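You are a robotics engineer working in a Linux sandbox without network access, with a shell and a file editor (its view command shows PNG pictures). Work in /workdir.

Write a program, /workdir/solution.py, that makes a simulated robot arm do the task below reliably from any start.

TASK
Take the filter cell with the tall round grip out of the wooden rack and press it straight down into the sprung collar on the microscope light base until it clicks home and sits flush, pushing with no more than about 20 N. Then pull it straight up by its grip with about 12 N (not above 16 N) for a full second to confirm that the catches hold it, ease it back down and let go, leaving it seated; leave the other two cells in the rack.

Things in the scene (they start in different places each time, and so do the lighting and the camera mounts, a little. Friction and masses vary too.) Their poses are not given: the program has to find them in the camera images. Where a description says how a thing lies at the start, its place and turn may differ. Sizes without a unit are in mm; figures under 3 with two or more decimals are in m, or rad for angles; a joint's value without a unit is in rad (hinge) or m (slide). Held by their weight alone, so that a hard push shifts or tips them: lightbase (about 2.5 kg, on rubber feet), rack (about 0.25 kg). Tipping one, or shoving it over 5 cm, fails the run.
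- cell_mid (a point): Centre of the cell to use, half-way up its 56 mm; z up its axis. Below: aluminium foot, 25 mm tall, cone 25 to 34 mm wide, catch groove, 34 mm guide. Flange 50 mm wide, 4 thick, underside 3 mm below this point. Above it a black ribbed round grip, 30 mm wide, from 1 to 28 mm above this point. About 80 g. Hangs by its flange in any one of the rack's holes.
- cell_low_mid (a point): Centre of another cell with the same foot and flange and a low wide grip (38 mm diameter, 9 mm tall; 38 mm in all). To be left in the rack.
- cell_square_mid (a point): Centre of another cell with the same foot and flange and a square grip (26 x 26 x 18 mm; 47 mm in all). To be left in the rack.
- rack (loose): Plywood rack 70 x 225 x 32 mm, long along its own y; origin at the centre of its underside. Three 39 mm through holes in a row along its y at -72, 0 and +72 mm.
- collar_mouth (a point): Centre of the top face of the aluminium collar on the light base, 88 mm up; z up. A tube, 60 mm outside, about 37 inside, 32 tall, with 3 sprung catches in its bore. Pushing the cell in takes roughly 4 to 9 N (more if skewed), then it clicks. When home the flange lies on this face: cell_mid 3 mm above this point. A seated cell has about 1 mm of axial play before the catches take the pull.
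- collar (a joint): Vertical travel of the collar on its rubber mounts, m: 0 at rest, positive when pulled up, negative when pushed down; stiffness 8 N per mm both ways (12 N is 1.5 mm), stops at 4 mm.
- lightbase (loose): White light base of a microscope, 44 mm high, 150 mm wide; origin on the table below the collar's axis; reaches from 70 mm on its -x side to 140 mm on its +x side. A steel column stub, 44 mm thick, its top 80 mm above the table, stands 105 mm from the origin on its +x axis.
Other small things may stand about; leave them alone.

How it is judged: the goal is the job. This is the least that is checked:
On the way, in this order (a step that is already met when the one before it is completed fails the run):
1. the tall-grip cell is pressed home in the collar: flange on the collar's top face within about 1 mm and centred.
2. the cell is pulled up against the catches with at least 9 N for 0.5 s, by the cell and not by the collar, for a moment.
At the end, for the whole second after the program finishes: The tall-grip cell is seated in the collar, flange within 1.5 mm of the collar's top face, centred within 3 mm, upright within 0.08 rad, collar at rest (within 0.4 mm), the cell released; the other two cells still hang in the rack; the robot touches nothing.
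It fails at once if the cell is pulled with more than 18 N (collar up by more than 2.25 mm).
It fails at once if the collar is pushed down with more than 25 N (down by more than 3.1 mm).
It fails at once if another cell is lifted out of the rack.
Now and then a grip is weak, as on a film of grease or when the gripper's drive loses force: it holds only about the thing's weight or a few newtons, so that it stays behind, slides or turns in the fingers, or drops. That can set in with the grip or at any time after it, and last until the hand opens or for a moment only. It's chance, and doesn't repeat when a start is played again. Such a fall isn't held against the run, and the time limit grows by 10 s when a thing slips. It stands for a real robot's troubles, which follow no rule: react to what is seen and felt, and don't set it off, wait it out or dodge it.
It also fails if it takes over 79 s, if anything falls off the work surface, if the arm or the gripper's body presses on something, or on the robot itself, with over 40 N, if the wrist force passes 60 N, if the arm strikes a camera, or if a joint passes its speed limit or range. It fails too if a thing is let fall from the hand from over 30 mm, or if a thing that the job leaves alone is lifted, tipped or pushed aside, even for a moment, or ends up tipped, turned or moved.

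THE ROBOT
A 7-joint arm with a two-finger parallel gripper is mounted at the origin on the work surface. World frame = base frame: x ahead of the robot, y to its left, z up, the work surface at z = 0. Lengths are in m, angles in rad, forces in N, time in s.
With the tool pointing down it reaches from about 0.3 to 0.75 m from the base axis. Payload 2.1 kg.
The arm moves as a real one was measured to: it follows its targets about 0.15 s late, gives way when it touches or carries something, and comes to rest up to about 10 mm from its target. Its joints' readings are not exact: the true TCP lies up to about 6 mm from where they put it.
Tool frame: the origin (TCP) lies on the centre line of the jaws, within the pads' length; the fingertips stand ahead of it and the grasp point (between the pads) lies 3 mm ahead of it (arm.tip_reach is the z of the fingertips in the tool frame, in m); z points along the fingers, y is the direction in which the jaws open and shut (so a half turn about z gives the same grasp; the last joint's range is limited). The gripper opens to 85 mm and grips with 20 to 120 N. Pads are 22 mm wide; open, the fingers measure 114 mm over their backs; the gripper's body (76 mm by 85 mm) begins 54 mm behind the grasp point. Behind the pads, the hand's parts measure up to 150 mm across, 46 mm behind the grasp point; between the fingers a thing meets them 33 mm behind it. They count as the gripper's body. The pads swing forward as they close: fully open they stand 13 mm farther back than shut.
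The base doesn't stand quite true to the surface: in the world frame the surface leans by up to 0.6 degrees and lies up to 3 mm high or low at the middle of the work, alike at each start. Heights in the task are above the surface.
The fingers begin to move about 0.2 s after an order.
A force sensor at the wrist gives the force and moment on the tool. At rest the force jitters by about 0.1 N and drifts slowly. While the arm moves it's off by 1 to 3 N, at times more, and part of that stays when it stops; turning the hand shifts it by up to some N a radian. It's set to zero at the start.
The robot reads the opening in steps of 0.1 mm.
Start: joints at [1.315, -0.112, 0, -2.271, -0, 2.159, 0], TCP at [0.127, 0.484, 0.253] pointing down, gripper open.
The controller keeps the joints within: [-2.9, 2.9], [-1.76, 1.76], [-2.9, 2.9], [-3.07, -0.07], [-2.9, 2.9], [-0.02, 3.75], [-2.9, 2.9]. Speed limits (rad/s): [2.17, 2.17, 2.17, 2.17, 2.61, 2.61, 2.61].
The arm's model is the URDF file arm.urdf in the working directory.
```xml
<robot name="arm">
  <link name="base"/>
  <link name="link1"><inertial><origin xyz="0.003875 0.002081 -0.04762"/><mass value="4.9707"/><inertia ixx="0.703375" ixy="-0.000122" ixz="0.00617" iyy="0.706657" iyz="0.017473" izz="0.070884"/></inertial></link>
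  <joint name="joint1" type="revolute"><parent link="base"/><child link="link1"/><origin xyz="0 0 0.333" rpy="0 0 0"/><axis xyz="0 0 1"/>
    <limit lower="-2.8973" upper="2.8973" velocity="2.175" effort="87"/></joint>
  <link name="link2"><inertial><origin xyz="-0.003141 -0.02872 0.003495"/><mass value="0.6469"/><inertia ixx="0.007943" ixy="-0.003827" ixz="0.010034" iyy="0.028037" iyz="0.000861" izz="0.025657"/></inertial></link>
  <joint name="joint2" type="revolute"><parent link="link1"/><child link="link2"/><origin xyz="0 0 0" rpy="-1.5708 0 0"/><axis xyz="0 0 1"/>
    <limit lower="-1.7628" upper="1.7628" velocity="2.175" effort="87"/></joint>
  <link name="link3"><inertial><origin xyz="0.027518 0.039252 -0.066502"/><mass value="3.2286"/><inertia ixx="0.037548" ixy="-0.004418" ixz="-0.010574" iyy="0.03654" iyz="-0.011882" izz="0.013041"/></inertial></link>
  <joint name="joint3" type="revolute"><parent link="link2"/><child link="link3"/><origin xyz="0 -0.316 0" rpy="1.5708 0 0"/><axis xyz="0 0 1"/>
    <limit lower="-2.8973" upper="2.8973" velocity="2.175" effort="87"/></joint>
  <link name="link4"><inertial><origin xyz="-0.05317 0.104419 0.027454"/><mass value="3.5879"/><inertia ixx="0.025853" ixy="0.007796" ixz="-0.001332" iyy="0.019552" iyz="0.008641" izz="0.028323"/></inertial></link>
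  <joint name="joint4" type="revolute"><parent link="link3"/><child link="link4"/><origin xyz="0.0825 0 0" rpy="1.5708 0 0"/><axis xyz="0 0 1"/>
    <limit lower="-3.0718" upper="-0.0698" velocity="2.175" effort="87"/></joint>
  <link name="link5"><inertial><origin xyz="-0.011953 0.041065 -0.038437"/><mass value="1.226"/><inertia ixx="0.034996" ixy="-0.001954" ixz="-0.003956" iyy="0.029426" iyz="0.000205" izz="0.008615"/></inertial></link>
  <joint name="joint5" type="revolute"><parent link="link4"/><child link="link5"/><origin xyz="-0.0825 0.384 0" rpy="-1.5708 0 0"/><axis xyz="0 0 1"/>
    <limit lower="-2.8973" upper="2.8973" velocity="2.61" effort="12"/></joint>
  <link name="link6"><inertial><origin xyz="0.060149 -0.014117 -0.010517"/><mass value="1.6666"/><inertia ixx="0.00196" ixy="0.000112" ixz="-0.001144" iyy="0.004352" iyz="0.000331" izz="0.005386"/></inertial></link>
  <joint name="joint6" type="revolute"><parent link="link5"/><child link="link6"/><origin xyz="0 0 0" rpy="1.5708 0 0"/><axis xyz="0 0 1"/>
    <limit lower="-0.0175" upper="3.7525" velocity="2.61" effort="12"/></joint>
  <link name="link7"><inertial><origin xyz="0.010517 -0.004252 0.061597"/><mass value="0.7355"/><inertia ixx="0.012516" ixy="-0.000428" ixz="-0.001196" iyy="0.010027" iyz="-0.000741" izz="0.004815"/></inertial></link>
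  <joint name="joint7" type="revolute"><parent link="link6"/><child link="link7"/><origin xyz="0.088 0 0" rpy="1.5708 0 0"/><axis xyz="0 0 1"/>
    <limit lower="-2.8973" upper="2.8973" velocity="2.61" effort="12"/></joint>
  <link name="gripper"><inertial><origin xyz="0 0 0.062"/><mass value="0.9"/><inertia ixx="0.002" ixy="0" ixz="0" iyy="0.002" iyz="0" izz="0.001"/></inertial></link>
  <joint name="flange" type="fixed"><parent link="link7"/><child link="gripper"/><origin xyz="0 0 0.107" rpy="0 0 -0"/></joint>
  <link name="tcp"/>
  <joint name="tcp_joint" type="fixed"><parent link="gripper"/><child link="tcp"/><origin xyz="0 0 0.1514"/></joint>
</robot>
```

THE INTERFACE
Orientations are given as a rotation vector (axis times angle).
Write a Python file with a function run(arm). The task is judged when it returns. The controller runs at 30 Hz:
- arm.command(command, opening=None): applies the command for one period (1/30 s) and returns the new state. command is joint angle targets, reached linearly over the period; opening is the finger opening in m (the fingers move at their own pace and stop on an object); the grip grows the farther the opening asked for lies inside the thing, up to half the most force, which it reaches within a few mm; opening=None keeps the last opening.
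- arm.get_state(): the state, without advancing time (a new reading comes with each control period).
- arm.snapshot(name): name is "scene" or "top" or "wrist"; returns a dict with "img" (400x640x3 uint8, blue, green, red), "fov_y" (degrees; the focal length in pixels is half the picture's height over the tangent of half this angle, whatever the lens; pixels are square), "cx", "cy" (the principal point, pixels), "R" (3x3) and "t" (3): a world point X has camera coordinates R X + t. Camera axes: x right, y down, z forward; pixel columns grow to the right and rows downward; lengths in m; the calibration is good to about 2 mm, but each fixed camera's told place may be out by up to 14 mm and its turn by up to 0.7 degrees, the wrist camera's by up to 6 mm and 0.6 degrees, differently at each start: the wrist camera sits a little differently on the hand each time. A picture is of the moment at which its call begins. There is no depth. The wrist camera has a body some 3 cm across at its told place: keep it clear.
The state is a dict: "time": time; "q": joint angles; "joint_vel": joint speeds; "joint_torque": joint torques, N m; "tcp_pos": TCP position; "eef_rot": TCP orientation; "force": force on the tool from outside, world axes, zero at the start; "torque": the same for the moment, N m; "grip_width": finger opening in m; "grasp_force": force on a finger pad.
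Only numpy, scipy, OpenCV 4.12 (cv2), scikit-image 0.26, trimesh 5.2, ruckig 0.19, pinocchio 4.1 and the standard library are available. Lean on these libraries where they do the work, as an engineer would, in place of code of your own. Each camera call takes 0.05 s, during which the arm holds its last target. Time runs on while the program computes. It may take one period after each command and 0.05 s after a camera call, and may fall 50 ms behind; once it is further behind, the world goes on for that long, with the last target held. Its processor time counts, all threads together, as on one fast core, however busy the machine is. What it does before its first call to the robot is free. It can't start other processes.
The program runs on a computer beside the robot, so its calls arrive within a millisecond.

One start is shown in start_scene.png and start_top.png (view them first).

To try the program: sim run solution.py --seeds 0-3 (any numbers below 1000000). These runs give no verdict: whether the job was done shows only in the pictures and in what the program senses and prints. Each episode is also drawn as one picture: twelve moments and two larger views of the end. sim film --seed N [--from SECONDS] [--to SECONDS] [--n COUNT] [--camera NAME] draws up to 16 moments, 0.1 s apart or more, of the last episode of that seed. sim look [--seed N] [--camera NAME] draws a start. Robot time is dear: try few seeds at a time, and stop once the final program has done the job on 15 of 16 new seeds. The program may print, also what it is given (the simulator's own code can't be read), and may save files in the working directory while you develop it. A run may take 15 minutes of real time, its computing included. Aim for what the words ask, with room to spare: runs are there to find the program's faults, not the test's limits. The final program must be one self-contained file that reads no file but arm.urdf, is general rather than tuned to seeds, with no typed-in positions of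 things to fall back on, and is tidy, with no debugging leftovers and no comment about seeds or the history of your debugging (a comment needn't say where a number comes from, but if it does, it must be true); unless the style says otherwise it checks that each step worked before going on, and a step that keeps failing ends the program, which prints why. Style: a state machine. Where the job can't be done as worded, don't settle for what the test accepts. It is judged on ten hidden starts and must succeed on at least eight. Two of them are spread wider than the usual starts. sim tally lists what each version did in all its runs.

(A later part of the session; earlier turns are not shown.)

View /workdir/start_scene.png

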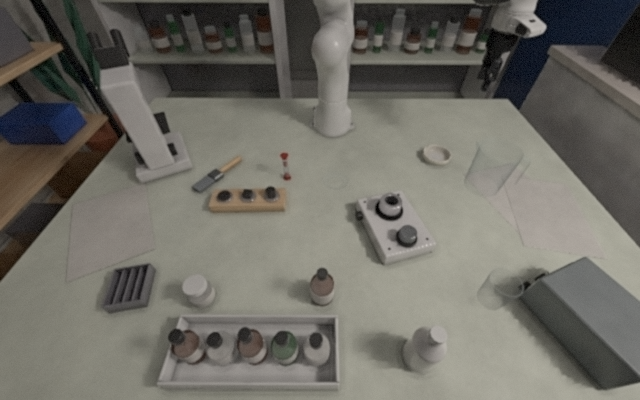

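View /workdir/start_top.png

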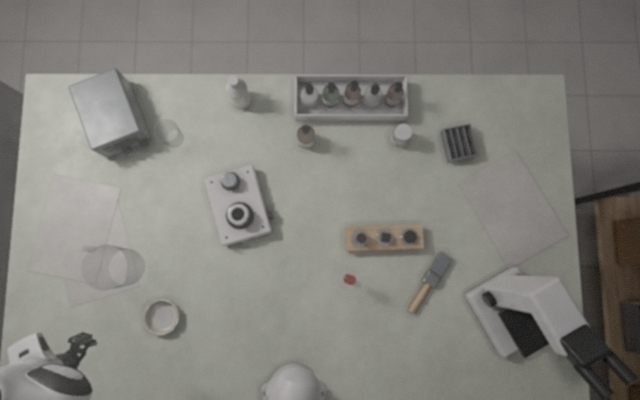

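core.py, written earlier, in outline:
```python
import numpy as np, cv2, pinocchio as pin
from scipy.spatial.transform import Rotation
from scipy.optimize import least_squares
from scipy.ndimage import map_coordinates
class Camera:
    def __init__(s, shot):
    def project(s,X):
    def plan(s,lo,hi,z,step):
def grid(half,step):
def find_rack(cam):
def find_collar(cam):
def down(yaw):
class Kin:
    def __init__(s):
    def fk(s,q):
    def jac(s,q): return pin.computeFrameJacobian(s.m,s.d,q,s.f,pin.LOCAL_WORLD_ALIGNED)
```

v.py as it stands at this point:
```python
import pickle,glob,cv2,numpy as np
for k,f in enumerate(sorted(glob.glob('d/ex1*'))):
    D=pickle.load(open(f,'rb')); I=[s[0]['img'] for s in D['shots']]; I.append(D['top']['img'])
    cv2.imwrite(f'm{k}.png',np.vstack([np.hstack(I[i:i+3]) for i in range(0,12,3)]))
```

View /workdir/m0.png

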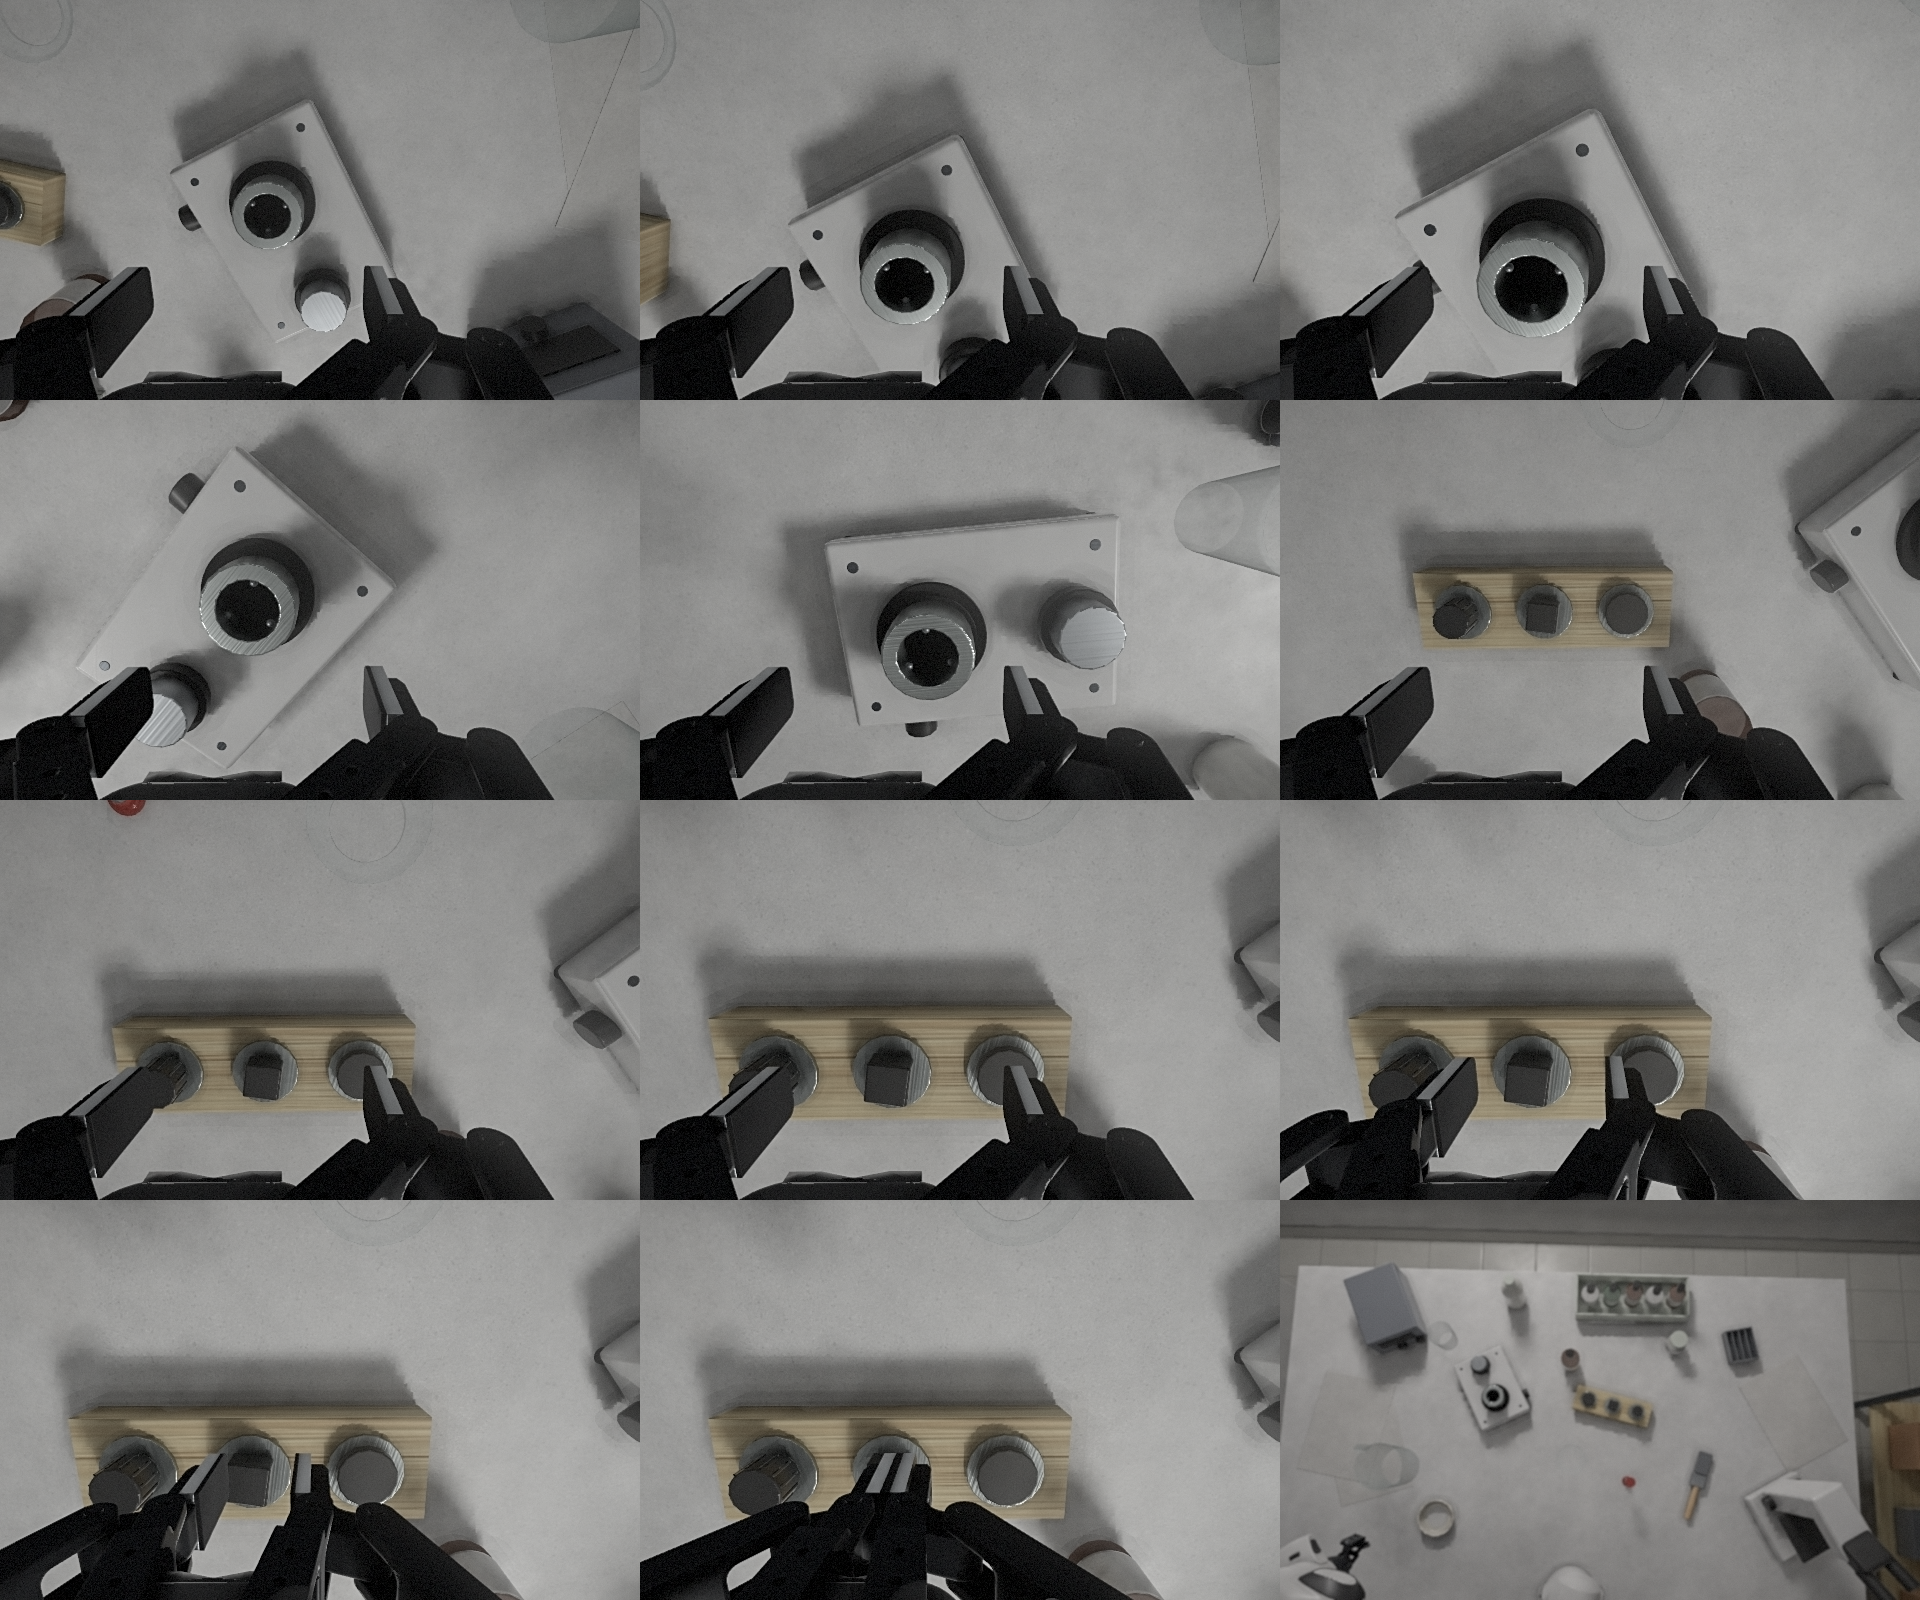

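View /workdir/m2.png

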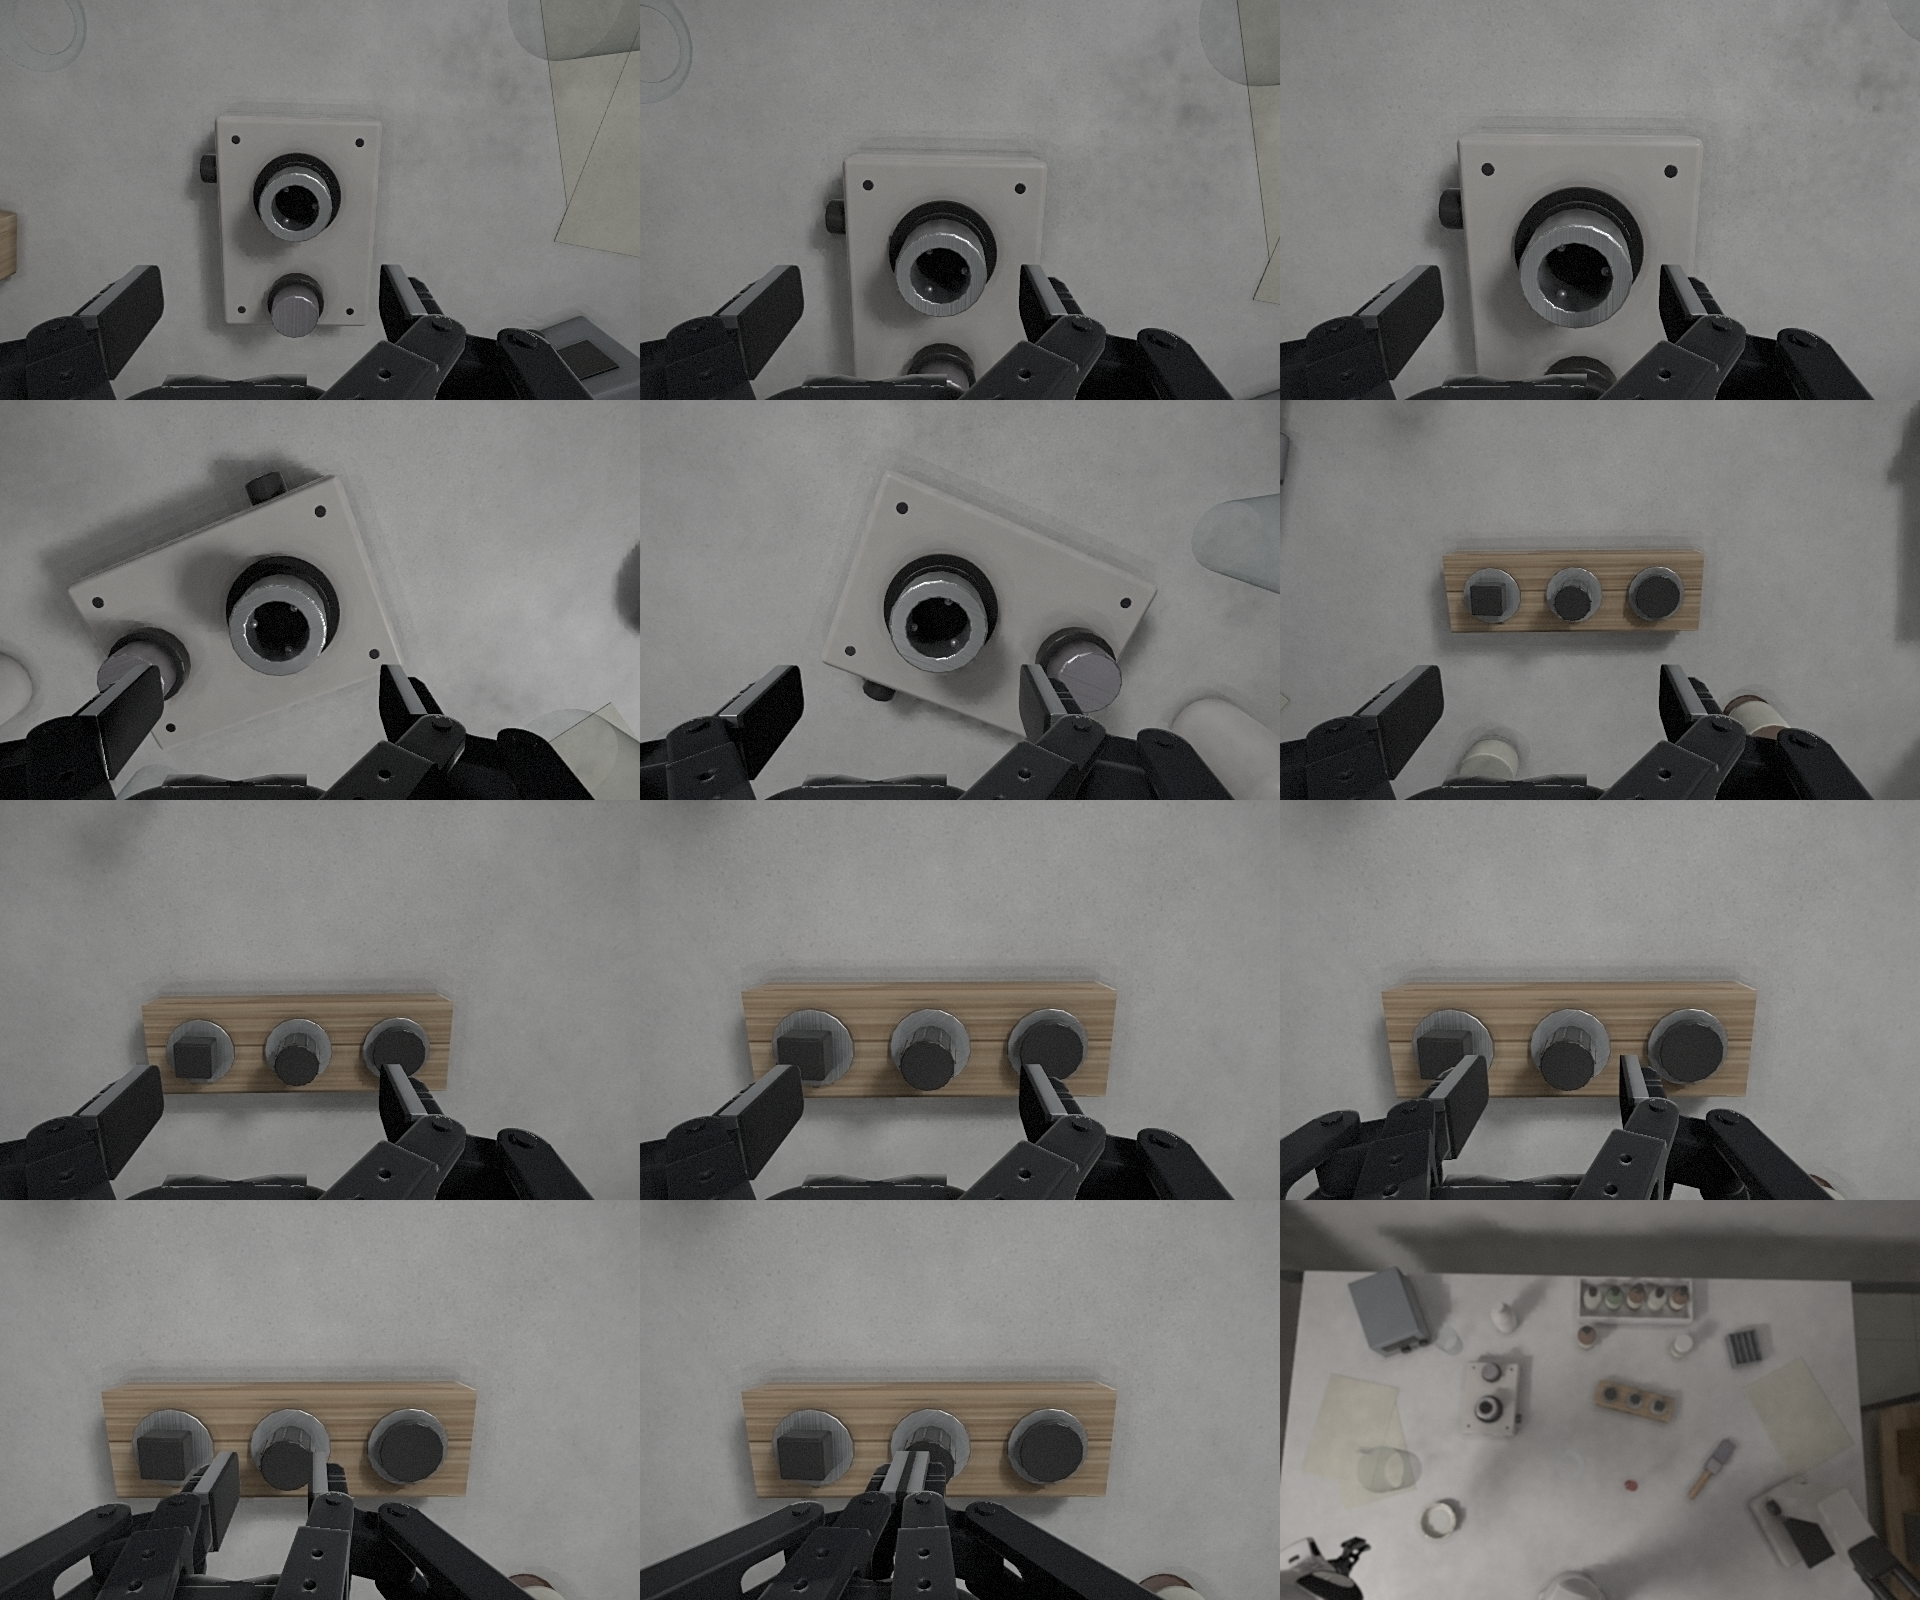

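```bash
cd /workdir; cat > v.py <<'E'
import pickle,glob,cv2,numpy as np
from core import *
np.set_printoptions(precision=4,suppress=True,linewidth=200)
rows=[]
for k,f in enumerate(sorted(glob.glob('d/ex1*'))):
    D=pickle.load(open(f,'rb')); I=[s[0]['img'] for s in D['shots']]
    g=lambda a:(255*(a/255.)**.7).astype(np.uint8)
    rows.append(np.hstack([cv2.resize(g(I[5][140:270,130:430]),None,fx=3,fy=3,interpolation=cv2.INTER_CUBIC),cv2.resize(g(I[2][215:345,190:370]),None,fx=3,fy=3,interpolation=cv2.INTER_CUBIC),cv2.resize(g(I[10][220:350,190:350]),None,fx=3,fy=3,interpolation=cv2.INTER_CUBIC)]))
    for sh,s in D['shots'][:8:3]:
        c=Camera(sh); Rt=Rotation.from_rotvec(s['eef_rot']).as_matrix(); print(Rt.T@(-c.R.T@c.t-s['tcp_pos']),Rotation.from_matrix(Rt.T@c.R.T).as_rotvec(), Kin().fk(s['q'])[0]-s['tcp_pos'],s['grip_width'])
cv2.imwrite('m.png',np.vstack(rows))
L=D['log']
for p,q,s in L[95:215:3]: print(round(s['time'],2),(q*1e3).round(0),((s['q']-q)*1e3).round(1),s['force'].round(2))
E
python3 v.py; python3 -c "import matplotlib"
```

View /workdir/m.png

```text
[-0.0663 -0.0203 -0.1202] [-0.2079  0.2081 -1.5607] [-0.  0. -0.] 0.08536
[-0.0663 -0.0203 -0.1202] [-0.2079  0.2081 -1.5607] [-0.  0. -0.] 0.08536
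[-0.0663 -0.0203 -0.1202] [-0.2079  0.2081 -1.5607] [ 0.  0. -0.] 0.08536
[-0.0663 -0.0203 -0.1202] [-0.2079  0.2081 -1.5607] [-0.  0. -0.] 0.08536
[-0.0663 -0.0203 -0.1202] [-0.2079  0.2081 -1.5607] [-0.  0. -0.] 0.08536
[-0.0663 -0.0203 -0.1202] [-0.2079  0.2081 -1.5607] [ 0.  0. -0.] 0.08536
[-0.0663 -0.0203 -0.1202] [-0.208   0.2081 -1.5607] [-0.  0. -0.] 0.08536
[-0.0663 -0.0203 -0.1202] [-0.2079  0.2081 -1.5607] [-0.  0. -0.] 0.08536
[-0.0663 -0.0203 -0.1202] [-0.2079  0.2081 -1.5607] [ 0.  0. -0.] 0.08536
3.38 [  440.    89.     0. -2036.    -0.  2125.   440.] [ 19.9 -13.6 -20.9 -24.1   0.   27.8 -16. ] [ 0.34 -0.91  0.09]
3.48 [  440.    89.     0. -2036.    -0.  2125.   440.] [ 19.9 -13.6 -20.9 -24.1   0.   27.7 -15.9] [ 0.43 -0.85  0.32]
3.62 [  440.    89.     0. -2037.    -0.  2126.   440.] [ 19.8 -13.7 -20.9 -23.3   0.   26.8 -16. ] [ 0.28 -0.94  0.12]
3.73 [  441.    90.     0. -2042.    -0.  2132.   441.] [ 19.3 -14.3 -20.9 -18.4   0.   21.2 -16.5] [ 0.45 -1.02  0.17]
3.83 [  442.    91.     0. -2053.    -0.  2144.   442.] [ 18.3 -15.  -20.8  -7.4   0.    8.7 -17.3] [ 0.41 -1.01  0.32]
3.92 [  443.    94.     0. -2070.    -0.  2164.   443.] [ 16.7 -14.1 -20.3   8.8   0.  -10.8 -18.3] [ 0.93 -0.52 -0.21]
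4.03 [  445.    98.     0. -2091.    -0.  2189.   445.] [ 14.6 -12.3 -19.2  24.2   0.  -35.9 -19.3] [ 0.52 -1.02  0.47]
4.12 [  448.   104.     0. -2113.    -0.  2217.   448.] [ 12.2 -10.9 -17.6  35.4   0.  -62.3 -20. ] [-0.11 -1.11 -0.55]
4.22 [  450.   111.     0. -2135.    -0.  2245.   450.] [  9.9  -9.7 -15.7  39.9  -0.  -74.  -20.3] [ 0.96 -0.84  0.79]
4.33 [  452.   117.     0. -2153.    -0.  2270.   452.] [  7.7  -8.2 -13.7  37.9   0.  -73.7 -20.3] [ 0.18 -0.18  0.6 ]
4.42 [  454.   123.     0. -2167.    -0.  2290.   454.] [  6.   -6.2 -11.7  31.9   0.  -66.7 -19.9] [-0.31  0.17 -0.14]
4.53 [  455.   127.     0. -2175.    -0.  2302.   455.] [  5.   -3.8 -10.1  23.8   0.  -56.  -19.2] [-0.33 -1.34 -0.16]
4.62 [  455.   129.     0. -2179.    -0.  2308.   455.] [  4.4  -1.7  -9.   15.7   0.  -44.4 -18.4] [ 0.09 -0.87 -0.2 ]
4.72 [  455.   129.     0. -2180.    -0.  2309.   456.] [  4.4  -0.6  -8.5   9.5   0.  -35.4 -17.7] [ 0.09 -0.73 -0.34]
4.83 [  455.   129.     0. -2180.    -0.  2309.   456.] [  4.4  -0.6  -8.4   7.4   0.  -31.6 -17.5] [ 0.2  -0.69 -0.17]
4.92 [  455.   129.     0. -2180.    -0.  2309.   456.] [  4.4  -0.6  -8.4   7.4   0.  -30.5 -17.4] [ 0.23 -0.77 -0.03]
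5.03 [  455.   129.     0. -2180.    -0.  2309.   456.] [  4.4  -0.6  -8.4   7.4   0.  -30.2 -17.4] [ 0.01 -0.8   0.08]
5.12 [  455.   129.     0. -2180.    -0.  2309.   456.] [  4.4  -0.6  -8.4   7.4   0.  -30.1 -17.3] [ 0.15 -0.89 -0.07]
5.22 [  455.   129.     0. -2180.    -0.  2309.   456.] [  4.4  -0.6  -8.4   7.4   0.  -30.1 -17.3] [ 0.04 -0.85 -0.01]
5.33 [  455.   129.     0. -2180.    -0.  2309.   456.] [  4.4  -0.6  -8.4   7.4   0.  -30.1 -17.3] [ 0.01 -0.96 -0.08]
5.42 [  455.   129.     0. -2180.    -0.  2309.   456.] [  4.4  -0.6  -8.4   7.4   0.  -30.1 -17.4] [ 0.09 -0.77  0.11]
5.53 [  455.   129.     0. -2180.    -0.  2309.   456.] [  4.4  -0.6  -8.4   7.4   0.  -30.1 -17.3] [ 0.02 -0.73  0.04]
5.67 [  455.   130.     0. -2179.    -0.  2310.   455.] [  4.5  -1.6  -8.4   7.1   0.  -30.8 -17.2] [ 0.21 -0.69  0.  ]
5.78 [  455.   136.     0. -2178.    -0.  2313.   455.] [  5.3  -7.   -8.4   5.5   0.  -34.6 -16.4] [ 0.06 -0.96  0.16]
5.88 [  453.   147.     0. -2174.    -0.  2321.   453.] [  7.  -18.4  -8.4   1.6   0.  -41.5 -14.7] [ 0.27 -0.81  0.31]
5.97 [  450.   164.     0. -2169.    -0.  2333.   450.] [  9.4 -31.9  -8.4  -4.5   0.  -47.9 -12.3] [ 0.1  -0.34  0.54]
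6.08 [  448.   185.     0. -2162.    -0.  2347.   448.] [ 12.2 -41.8  -8.4 -11.5   0.  -50.   -9.5] [-0.33 -0.58  1.45]
6.17 [  445.   206.     0. -2154.    -0.  2360.   445.] [ 13.8 -46.   -8.4 -19.1   0.  -46.1  -6.7] [-0.02 -0.86  0.08]
6.28 [  442.   223.     0. -2147.    -0.  2371.   442.] [ 13.3 -44.2  -8.4 -25.1   0.  -37.8  -4.3] [ 0.16 -0.85  0.97]
6.38 [  441.   235.     0. -2143.    -0.  2378.   441.] [ 11.8 -36.6  -8.4 -25.1   0.  -29.8  -2.7] [-0.12 -0.58 -0.28]
6.47 [  440.   241.     0. -2140.    -0.  2381.   440.] [ 10.3 -25.6  -8.4 -20.1  -0.  -23.4  -2. ] [ 0.3  -0.71 -0.74]
6.58 [  440.   242.     0. -2140.    -0.  2382.   440.] [  9.4 -15.5  -8.4 -14.    0.  -19.4  -1.9] [ 0.44 -0.97 -0.62]
6.67 [  440.   242.     0. -2140.    -0.  2382.   440.] [  9.2 -10.9  -8.4 -10.2   0.  -18.7  -1.9] [ 0.32 -0.69 -0.39]
6.78 [  440.   242.     0. -2140.    -0.  2382.   440.] [  9.2 -10.6  -8.4  -8.8   0.  -18.7  -1.9] [ 0.57 -0.62  0.03]
6.88 [  440.   242.     0. -2140.    -0.  2382.   440.] [  9.2 -10.6  -8.4  -8.2   0.  -18.7  -1.9] [ 0.47 -0.76 -0.02]
6.97 [  440.   242.     0. -2140.    -0.  2382.   440.] [  9.2 -10.7  -8.4  -8.2   0.  -18.7  -1.9] [ 0.25 -0.69  0.03]
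7.08 [  440.   242.     0. -2140.    -0.  2382.   440.] [  9.2 -10.6  -8.4  -8.2   0.  -18.7  -1.8] [ 0.23 -0.72 -0.16]
7.17 [  440.   242.     0. -2140.    -0.  2382.   440.] [  9.2 -10.6  -8.4  -8.2   0.  -18.7  -1.9] [ 0.19 -0.83  0.07]
7.28 [  440.   242.     0. -2140.    -0.  2382.   440.] [  9.2 -10.6  -8.4  -8.2   0.  -18.7  -1.9] [ 0.39 -0.73 -0.06]
7.38 [  440.   242.     0. -2140.    -0.  2382.   440.] [  9.2 -10.6  -8.4  -8.2   0.  -18.7  -1.9] [ 0.24 -0.71 -0.06]
Traceback (most recent call last):
  File "<string>", line 1, in <module>
    import matplotlib
ModuleNotFoundError: No module named 'matplotlib'
```

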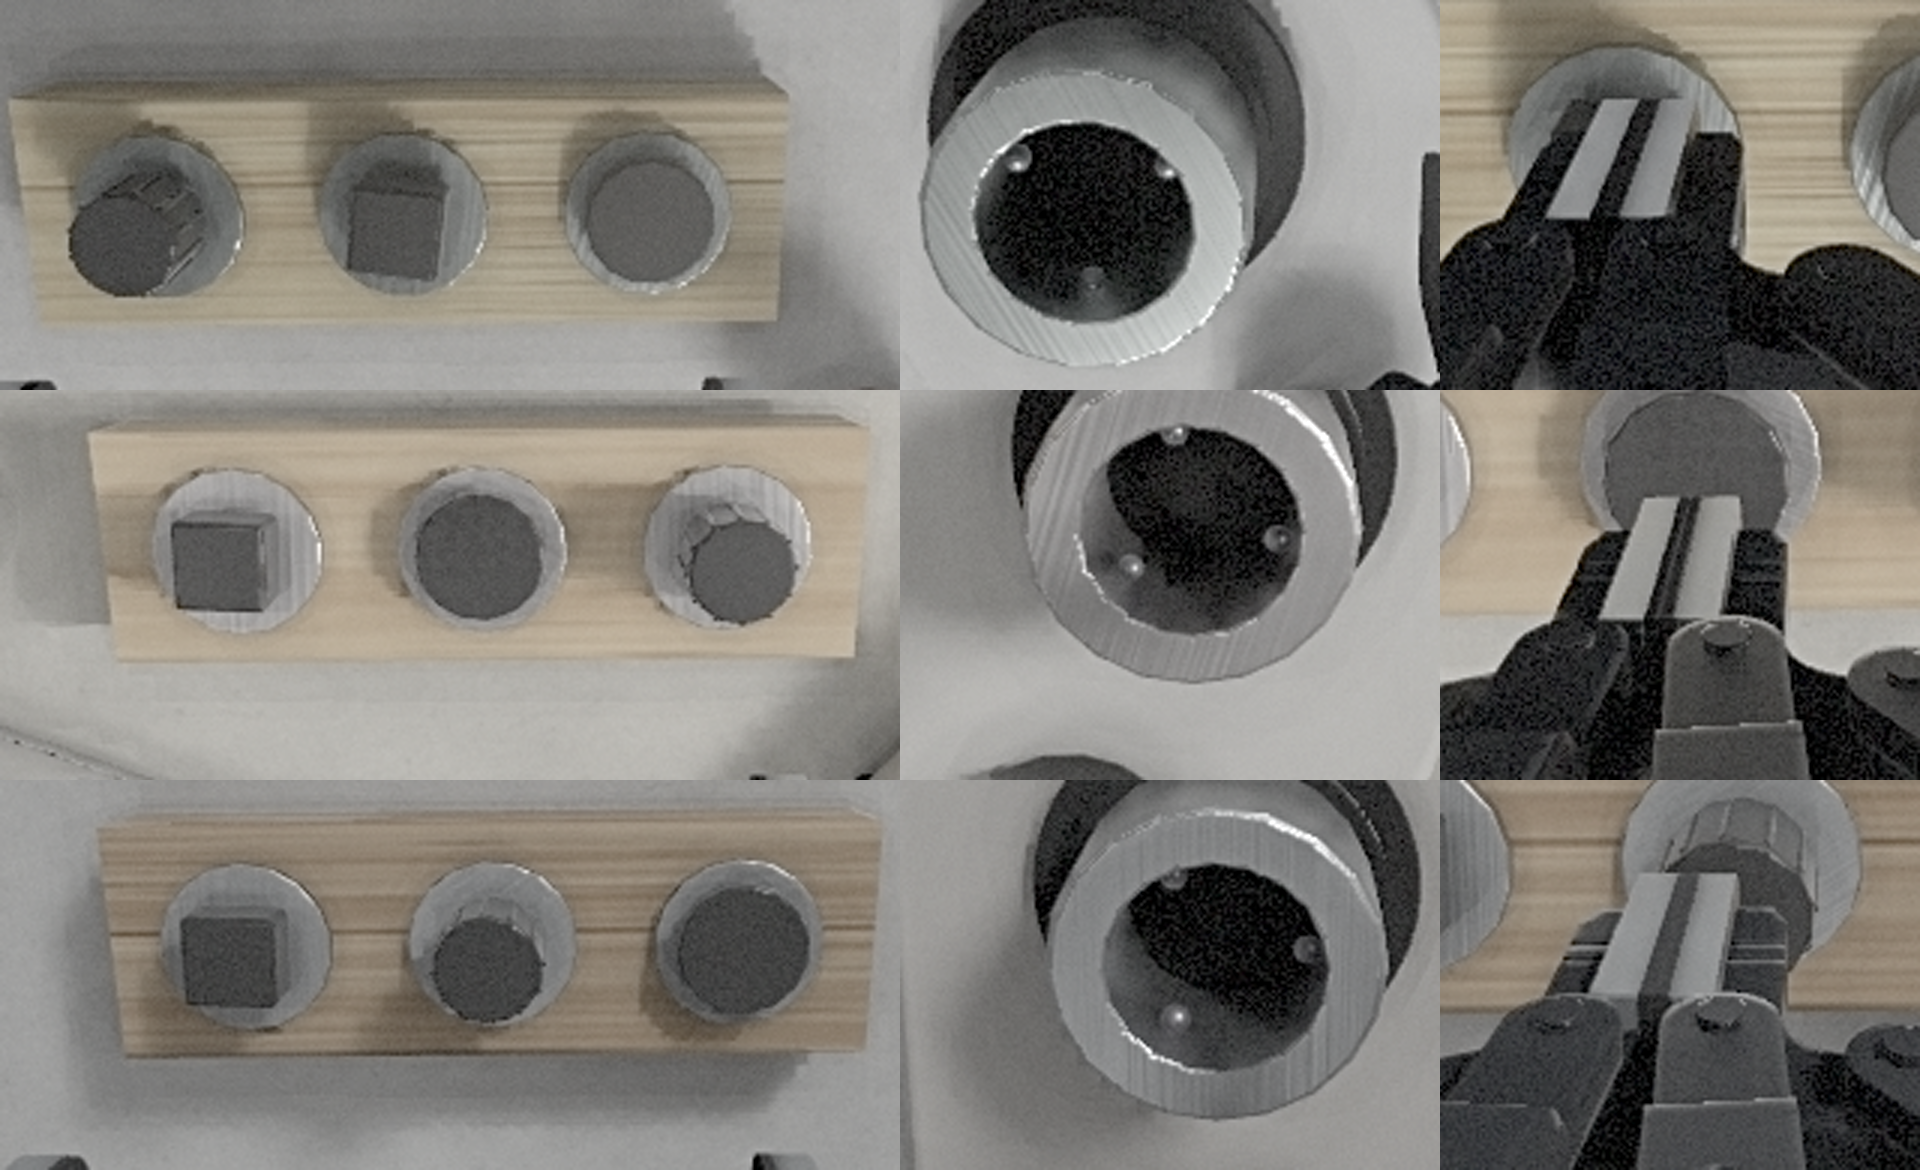

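```bash
cd /workdir; cat > idn.py <<'E'
import pickle,glob
from core import *
np.set_printoptions(precision=3,suppress=True,linewidth=200)
K=Kin()
for f in sorted(glob.glob('d/ex1*')):
    L=pickle.load(open(f,'rb'))['log']
    qc=np.array([l[1] for l in L]);q=np.array([l[2]['q'] for l in L]);v=np.array([l[2]['joint_vel'] for l in L]);tau=np.array([l[2]['joint_torque'] for l in L]);t=np.array([l[2]['time'] for l in L])
    a=np.gradient(v,t,axis=0)
    g=np.array([pin.computeGeneralizedGravity(K.m,K.d,x).copy() for x in q])
    dyn=np.array([pin.rnea(K.m,K.d,*x).copy() for x in zip(q,v,a)])-g
    print((tau-g)[[100,160,215,290]])
    for name,Y in (('tau',tau-g),('dyn',dyn)):
      for dl in (0,.5,1,1.5,2):
        A=[];b=[]
        for i in range(3,len(q)):
            k=int(dl);fr=dl-k; e=qc[i-k]*(1-fr)+qc[i-k-1]*fr-q[i]; J=K.jac(q[i])
            blk=lambda x:np.c_[np.diag(x),J[:3].T@J[:3]@x,J[3:].T@J[3:]@x]
            row=np.c_[blk(e),-blk(v[i]),-np.diag(np.sign(v[i])*(abs(v[i])>.015))]
            m=abs(v[i])>.02 if name=='dyn' else np.ones(7,bool)
            A.append(row[m]);b.append(Y[i][m])
        A=np.vstack(A);b=np.concatenate(b);x=np.linalg.lstsq(A,b,rcond=None)[0]
        print(name,dl,np.std(A@x-b).round(3),x[:9],x[9:18],x[18:])
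    break
E
python3 idn.py
```

```text
[[-1.069  0.521  0.794  1.276  0.152 -0.597  0.377]
 [ 0.138  0.118  0.832 -0.047  0.186  1.066  0.377]
 [-0.944  0.432 -0.039  1.081  0.037  0.96   0.084]
 [-0.873 -2.126  0.024  1.05   0.042 -0.7    0.026]]
tau 0 0.32 [   59.855    72.707    31.36     18.461 -1693.88     24.007    13.612   366.779    -5.683] [11.034 13.436 -6.71   6.263 15.144  3.14   2.549 36.501 -1.262] [-0.064 -0.258  0.086 -0.212 -0.     0.086 -0.106]
tau 0.5 0.301 [   60.549    76.495    31.484    20.973 -1584.954    24.322    15.277   391.827    -6.092] [10.174 13.172 -8.251  6.631 14.452  2.897  2.604 33.483 -1.241] [-0.081 -0.207  0.076 -0.176 -0.     0.103 -0.075]
tau 1 0.289 [   60.736    80.103    31.59     23.204 -1453.699    24.518    16.795   414.591    -6.35 ] [  9.227  12.817 -10.449   6.866  13.482   2.615   2.584  29.481  -1.182] [-0.109 -0.165  0.064 -0.146 -0.     0.118 -0.047]
tau 1.5 0.285 [   60.463    83.245    31.662    25.017 -1357.597    24.595    17.721   429.127    -6.384] [  8.207  12.291 -12.281   6.895  12.542   2.265   2.43   23.996  -1.079] [-0.137 -0.144  0.051 -0.126 -0.     0.126 -0.029]
tau 2 0.289 [   59.806    85.832    31.678    26.167 -1243.224    24.582    18.092   440.6      -6.3  ] [  7.152  11.626 -14.601   6.75   11.489   1.891   2.181  17.894  -0.96 ] [-0.172 -0.135  0.036 -0.113  0.     0.131 -0.023]
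dyn 0 0.224 [ 66.912  32.752  45.61   -6.401   0.     12.146   0.414 188.947  -0.531] [ 12.674   5.086 -34.064   1.294  -0.      2.306   0.092  12.578  -0.127] [1.103 0.794 1.167 0.024 0.    0.426 0.009]
dyn 0.5 0.246 [ 73.382  33.918  45.641  -6.703  -0.     15.211   0.537 211.983  -0.95 ] [ 12.494   4.777 -36.53    1.464   0.      2.665   0.094  11.903  -0.18 ] [1.183 0.838 1.232 0.045 0.    0.506 0.005]
dyn 1 0.274 [ 42.938  34.701  47.968  -6.991  -0.     18.718  -0.898 236.319  -0.927] [  7.944   4.399 -39.871   1.647  -0.      3.033  -0.069  10.573  -0.239] [ 0.739  0.875  1.334  0.067  0.     0.599 -0.013]
dyn 1.5 0.293 [-32.273  35.744  51.315  -5.691   0.     20.602  -5.385 237.913  -0.651] [ -0.077   4.161 -43.584   1.965   0.      3.016  -0.492   7.176  -0.386] [-0.324  0.87   1.42   0.079  0.     0.64  -0.077]
dyn 2 0.297 [-114.555   36.559   51.222   -3.429    0.      21.001  -13.353  218.684   -1.572] [ -6.453   3.922 -48.518   2.23   -0.      2.679  -1.133   3.698  -0.755] [-1.486  0.826  1.462  0.079  0.     0.615 -0.221]
```

```bash
cd /workdir; cat > plant.py <<'E'
from core import *
K=Kin()
KQ=np.array([40,30,50,25,35,25,10.]);KD=np.array([4,6,5,5,3,2,1.]);KX=np.array([400]*3+[15.]*3);KXD=np.array([37]*3+[2.]*3)
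class Plant:
    def __init__(s,q,fr,arm=.1,delay=0.,ks=1,ds=1,kx=1):
        s.q=q.copy();s.v=np.zeros(7);s.fr=fr;s.arm=arm;s.h=[q.copy()]*6;s.delay=delay;s.ks=ks;s.ds=ds;s.kx=kx;s.f=np.zeros(7);s.ext=lambda p,v:np.zeros(3);s.F=np.zeros(3)
    def step(s,qc,n=4):
        s.h=s.h[1:]+[qc.copy()]; J=K.jac(s.q); M=pin.crba(K.m,K.d,s.q).copy(); M=np.triu(M)+np.triu(M,1).T+s.arm*np.eye(7)
        Kk=s.ks*np.diag(KQ)+J.T@((KX*np.r_[[s.kx]*3,1,1,1])[:,None]*J); D=s.ds*(np.diag(KD)+J.T@(KXD[:,None]*J)); h=DT/n
        A=np.linalg.inv(M+h*D+h*h*Kk); dg=np.diag(A)*h
        for i in range(n):
            u=4+(i+1)/n-s.delay; k=min(int(u),4); c=s.h[k]+(s.h[k+1]-s.h[k])*(u-k)
            s.F=s.ext(K.fk(s.q)[0],J[:3]@s.v)
            v=A@(M@s.v+h*(Kk@(c-s.q)+J[:3].T@s.F+s.f))
            for _ in range(3):
                for j in range(7):
                    nf=min(max(s.f[j]-v[j]/dg[j],-s.fr[j]),s.fr[j]); v+=h*A[:,j]*(nf-s.f[j]); s.f[j]=nf
            s.v=v; s.q=s.q+h*v
        return s.q
if __name__=='__main__':
    import pickle,glob
    np.set_printoptions(precision=3,suppress=True,linewidth=200)
    L=pickle.load(open(sorted(glob.glob('d/ex1*'))[1],'rb'))['log']
    qc=np.array([l[1] for l in L]);q=np.array([l[2]['q'] for l in L])
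    def res(x):
        P=Plant(q[0],np.r_[x[:4],.7,x[4:6]],*x[6:]); return (np.array([P.step(c) for c in qc])-q).ravel()*1e3
    r=least_squares(res,[1,1,1,1,1,.3,.1,.3,1,1,1],bounds=(0,3),diff_step=1e-2,max_nfev=15,loss='soft_l1',f_scale=2)
    print(r.x,r.fun.reshape(-1,7).std(0))
E
time python3 plant.py
```

```text
[1.393 1.274 0.382 0.274 1.008 0.405 0.007 2.166 0.988 0.965 1.302] [2.276 3.928 3.512 4.028 0.092 2.228 2.342]

real	0m33.106s
user	0m36.068s
sys	0m0.106s
```

```bash
cd /workdir; cat > fit2.py <<'E'
from plant import *
import pickle,glob,sys
np.set_printoptions(precision=3,suppress=True,linewidth=200)
L=pickle.load(open(sorted(glob.glob('d/ex1*'))[int(sys.argv[1])],'rb'))['log']
qc=np.array([l[1] for l in L]);q=np.array([l[2]['q'] for l in L])
def res(x):
    P=Plant(q[0],np.r_[x[:4],.7,x[4:6]],*x[6:]); return (np.array([P.step(c) for c in qc])-q).ravel()*1e3
def jac(x):
    r=res(x); return np.array([(res(x+.01*e)-r)/.01 for e in np.eye(len(x))]).T
r=least_squares(res,[.9,1,1.1,1,.8,.35,.1,1,1,1,float(sys.argv[2])],jac,bounds=(0,3),max_nfev=25,loss='soft_l1',f_scale=2)
print(r.x,r.fun.reshape(-1,7).std(0)); print(r.fun.reshape(-1,7)[[100,160,215,290,390,490]])
E
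export OMP_NUM_THREADS=1; python3 fit2.py 0 1 & python3 fit2.py 1 1.8 & python3 fit2.py 2 1 & wait
```

```text
[2.542 2.473 0.73  0.677 1.719 0.507 0.026 2.384 1.777 1.252 2.577] [2.786 2.062 4.259 3.382 2.778 2.888 1.607]
[[-0.018 -5.839  5.286 -3.814 -8.841  4.705  4.365]
 [-0.013 -5.16   4.458 -1.369 -6.67   4.486  3.589]
 [ 0.904 -0.762  4.446  4.767 -6.651  1.695  3.571]
 [-1.197 -2.188  4.243 -1.188 -3.024 -1.625  3.046]
 [-0.409 -2.175  4.579 -1.242 -3.032  2.066  2.319]
 [ 1.928 -2.315  1.498 -0.777 -3.023  2.751  3.05 ]]
[0.953 1.153 0.469 0.131 0.939 0.332 0.114 1.168 0.76  1.154 1.357] [1.124 3.82  0.901 4.089 0.121 2.614 1.162]
[[ 0.894 -6.013  0.998 -4.649 -0.026  6.279  1.841]
 [ 0.887 -2.112  1.137  0.805 -0.026  4.305  1.444]
 [ 1.16   0.707  1.135  6.92  -0.02   1.974  1.445]
 [ 1.159 -1.929  1.157 -0.186 -0.022 -1.804  1.773]
 [ 0.352 -1.951  1.141 -0.232 -0.009  1.571  1.43 ]
 [ 0.009 -3.69   1.135 -4.741 -0.291  0.272  1.167]]
[1.215 1.066 0.502 0.145 0.967 0.354 0.11  1.202 0.894 1.216 1.367] [1.51  2.863 1.995 3.908 0.293 2.957 1.281]
[[ 0.451 -3.05   1.708 -0.61  -0.332  2.449  1.961]
 [ 0.463 -2.279  1.587  0.059 -0.341  5.968  1.472]
 [ 2.45   1.58   0.806  7.53  -0.327  1.883  1.477]
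 [ 2.444 -2.841  0.794 -0.389 -0.336 -3.061  2.53 ]
 [ 1.635 -2.896  0.718 -0.427 -0.34   0.443  2.15 ]
 [-0.336 -2.769  2.18  -2.53  -0.913  2.045  1.862]]
```

```bash
cd /workdir; cat > tune.py <<'E'
from plant import *
np.set_printoptions(precision=1,suppress=True,linewidth=200)
q0=np.array([1.315,-.112,0,-2.271,0,2.159,0])
def trial(g,ki,boost,lead,P,show=False):
    p,R=K.fk(q0);yaw=1.315;qr=q0.copy();b=np.zeros(7);q=q0.copy();out=[];H=[q0]*4;dev=[]
    for tp,ty,T in (((.55,.2,.22),0,2.5),((.55,.2,.16),1.2,1.5),((.55,-.2,.2),0,2.5),((.55,-.13,.11),0,1.2),((.552,-.132,.11),0,.4),((.552,-.132,.06),0,1.5),((.552,-.132,.063),0,.4),((.552,-.132,.12),0,1.5)):
        p0,y0=p,yaw;n=int(T*30);E=[];d=0
        for i in range(1,n+61):
            u=min(i/n,1);u=u**3*(10-15*u+6*u*u);p=p0+(np.array(tp)-p0)*u;yaw=y0+(ty-y0)*u
            qr=K.ik(p,down(yaw),qr);H=H[1:]+[qr]
            e=H[0]-q if lead else H[0]-q
            b+=DT*(ki*np.clip(e,-.01,.01)+boost*np.clip(e,-.002,.002))
            q=P.step(H[-1]+lead*(H[-1]-H[-2])/DT+b+g*e)
            pp,RR=K.fk(q); d=max(d,np.linalg.norm((pp-p)[:2]))
            if i>=n:E.append([np.linalg.norm(pp-p)*1e3,np.linalg.norm(pin.log3(RR@down(yaw).T))*1e3])
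        E=np.array(E);out.append(np.r_[E[10:20].max(0),E[20:35].max(0),E[35:].max(0)]);dev.append(d*1e3)
    print(g,ki,boost,lead,np.mean(out,0),np.max(out,0),np.array(dev)[[5,7]])
for g,ki,boost,lead in((0,3,0,0),(0,3,0,.05),(1,4,0,.05),(1,6,0,.05),(1,4,6,.05),(1,4,12,.05),(2,6,6,.05),(2,6,14,.05),(3,10,15,.05),(1.5,5,10,0)):
    trial(g,ki,boost,lead,Plant(q0,[1.1,1.1,.5,.3,.7,.95,.35],.11,1.2,.85,1.2,1.36))
    trial(g,ki,boost,lead,Plant(q0,[1.1,1.1,.9,.9,.7,.95,.35],.1,2.1,1,1,1.3))
E
OMP_NUM_THREADS=1 python3 tune.py
```

```text
0 3 0 0 [ 5.6 24.1  4.9 21.3  3.2 17.7] [ 9.5 48.  10.7 47.1 10.1 45.8] [6.3 2.7]
0 3 0 0 [ 5.6 25.5  5.  22.1  3.5 17.8] [10.2 46.7 11.1 42.5 11.  38.4] [6.9 1.1]
0 3 0 0.05 [ 3.5 18.4  3.  16.1  1.6 13.9] [ 7.5 37.3  8.2 34.4  5.5 33.3] [4.8 2.2]
0 3 0 0.05 [ 3.9 18.1  3.6 15.8  2.3 12.7] [ 9.3 37.4 10.5 35.6  9.2 33.4] [5.8 1.9]
1 4 0 0.05 [1.1 8.2 1.  7.7 0.7 4.5] [ 1.8 22.   1.7 21.9  1.1 12.7] [1.6 1.8]
1 4 0 0.05 [1.7 9.2 1.2 7.4 0.7 3.6] [ 2.4 23.6  1.8 18.8  1.3  8.4] [2.  2.3]
1 6 0 0.05 [1.2 7.6 0.8 5.7 0.5 2.7] [ 2.3 26.9  1.2 20.7  0.9  5.8] [2.1 2.1]
1 6 0 0.05 [2.2 9.8 1.3 6.5 0.8 2.9] [ 3.5 27.1  2.8 16.9  1.3  4.6] [2.7 4.3]
1 4 6 0.05 [1.1 6.9 0.9 5.4 0.6 2.3] [ 2.  22.7  1.5 16.6  1.   3.9] [3.4 2.6]
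1 4 6 0.05 [2.2 9.7 1.7 7.  1.1 4.1] [ 3.5 26.3  2.4 20.8  1.5 10.1] [3.3 3.5]
1 4 12 0.05 [1.5 8.2 1.7 7.5 1.  3.9] [ 2.8 29.4  2.8 23.4  1.6  8.3] [2.8 3.3]
1 4 12 0.05 [ 3.7 15.1  2.7  8.8  1.8  4.1] [ 6.7 30.6  3.7 17.9  2.2  6.9] [5.6 2.9]
2 6 6 0.05 [ 8.2 16.3  8.3 14.4  9.  14.4] [10.5 22.8 10.4 16.9 10.6 16.6] [10.6 10.5]
2 6 6 0.05 [1119.7 2665.4 1110.6 2675.9 1319.2 2788.1] [1450.3 3077.4 1449.5 3095.9 1578.1 3126. ] [1338.7 1506.4]
2 6 14 0.05 [ 9.5 17.1 10.3 16.9 10.6 17.9] [11.7 23.4 12.  19.8 12.2 19.6] [11.7 11.5]
2 6 14 0.05 [1137.2 2644.1 1201.9 2665.6 1312.6 2816. ] [1550.1 3133.8 1525.4 3093.2 1496.4 3125.5] [1301.1 1462.3]
3 10 15 0.05 [1132.4 2650.9 1209.5 2736.6 1226.4 2774.4] [1477.2 3137.3 1509.7 3141.4 1566.2 3141.3] [1216.6 1370.6]
3 10 15 0.05 [1188.9 2983.6 1341.2 3029.5 1358.3 3085.9] [1417.2 3125.1 1465.1 3127.5 1525.2 3139.8] [1456.6 1459.5]
1.5 5 10 0 [1.8 9.4 1.3 6.9 0.8 3.6] [ 2.8 29.2  2.7 22.2  1.1 11.1] [0.8 3.2]
1.5 5 10 0 [216.1 228.9 248.8 288.8 305.5 535.3] [1068.2 1163.7 1151.4 1406.6 1328.6 3140.5] [ 256. 1210.]
```

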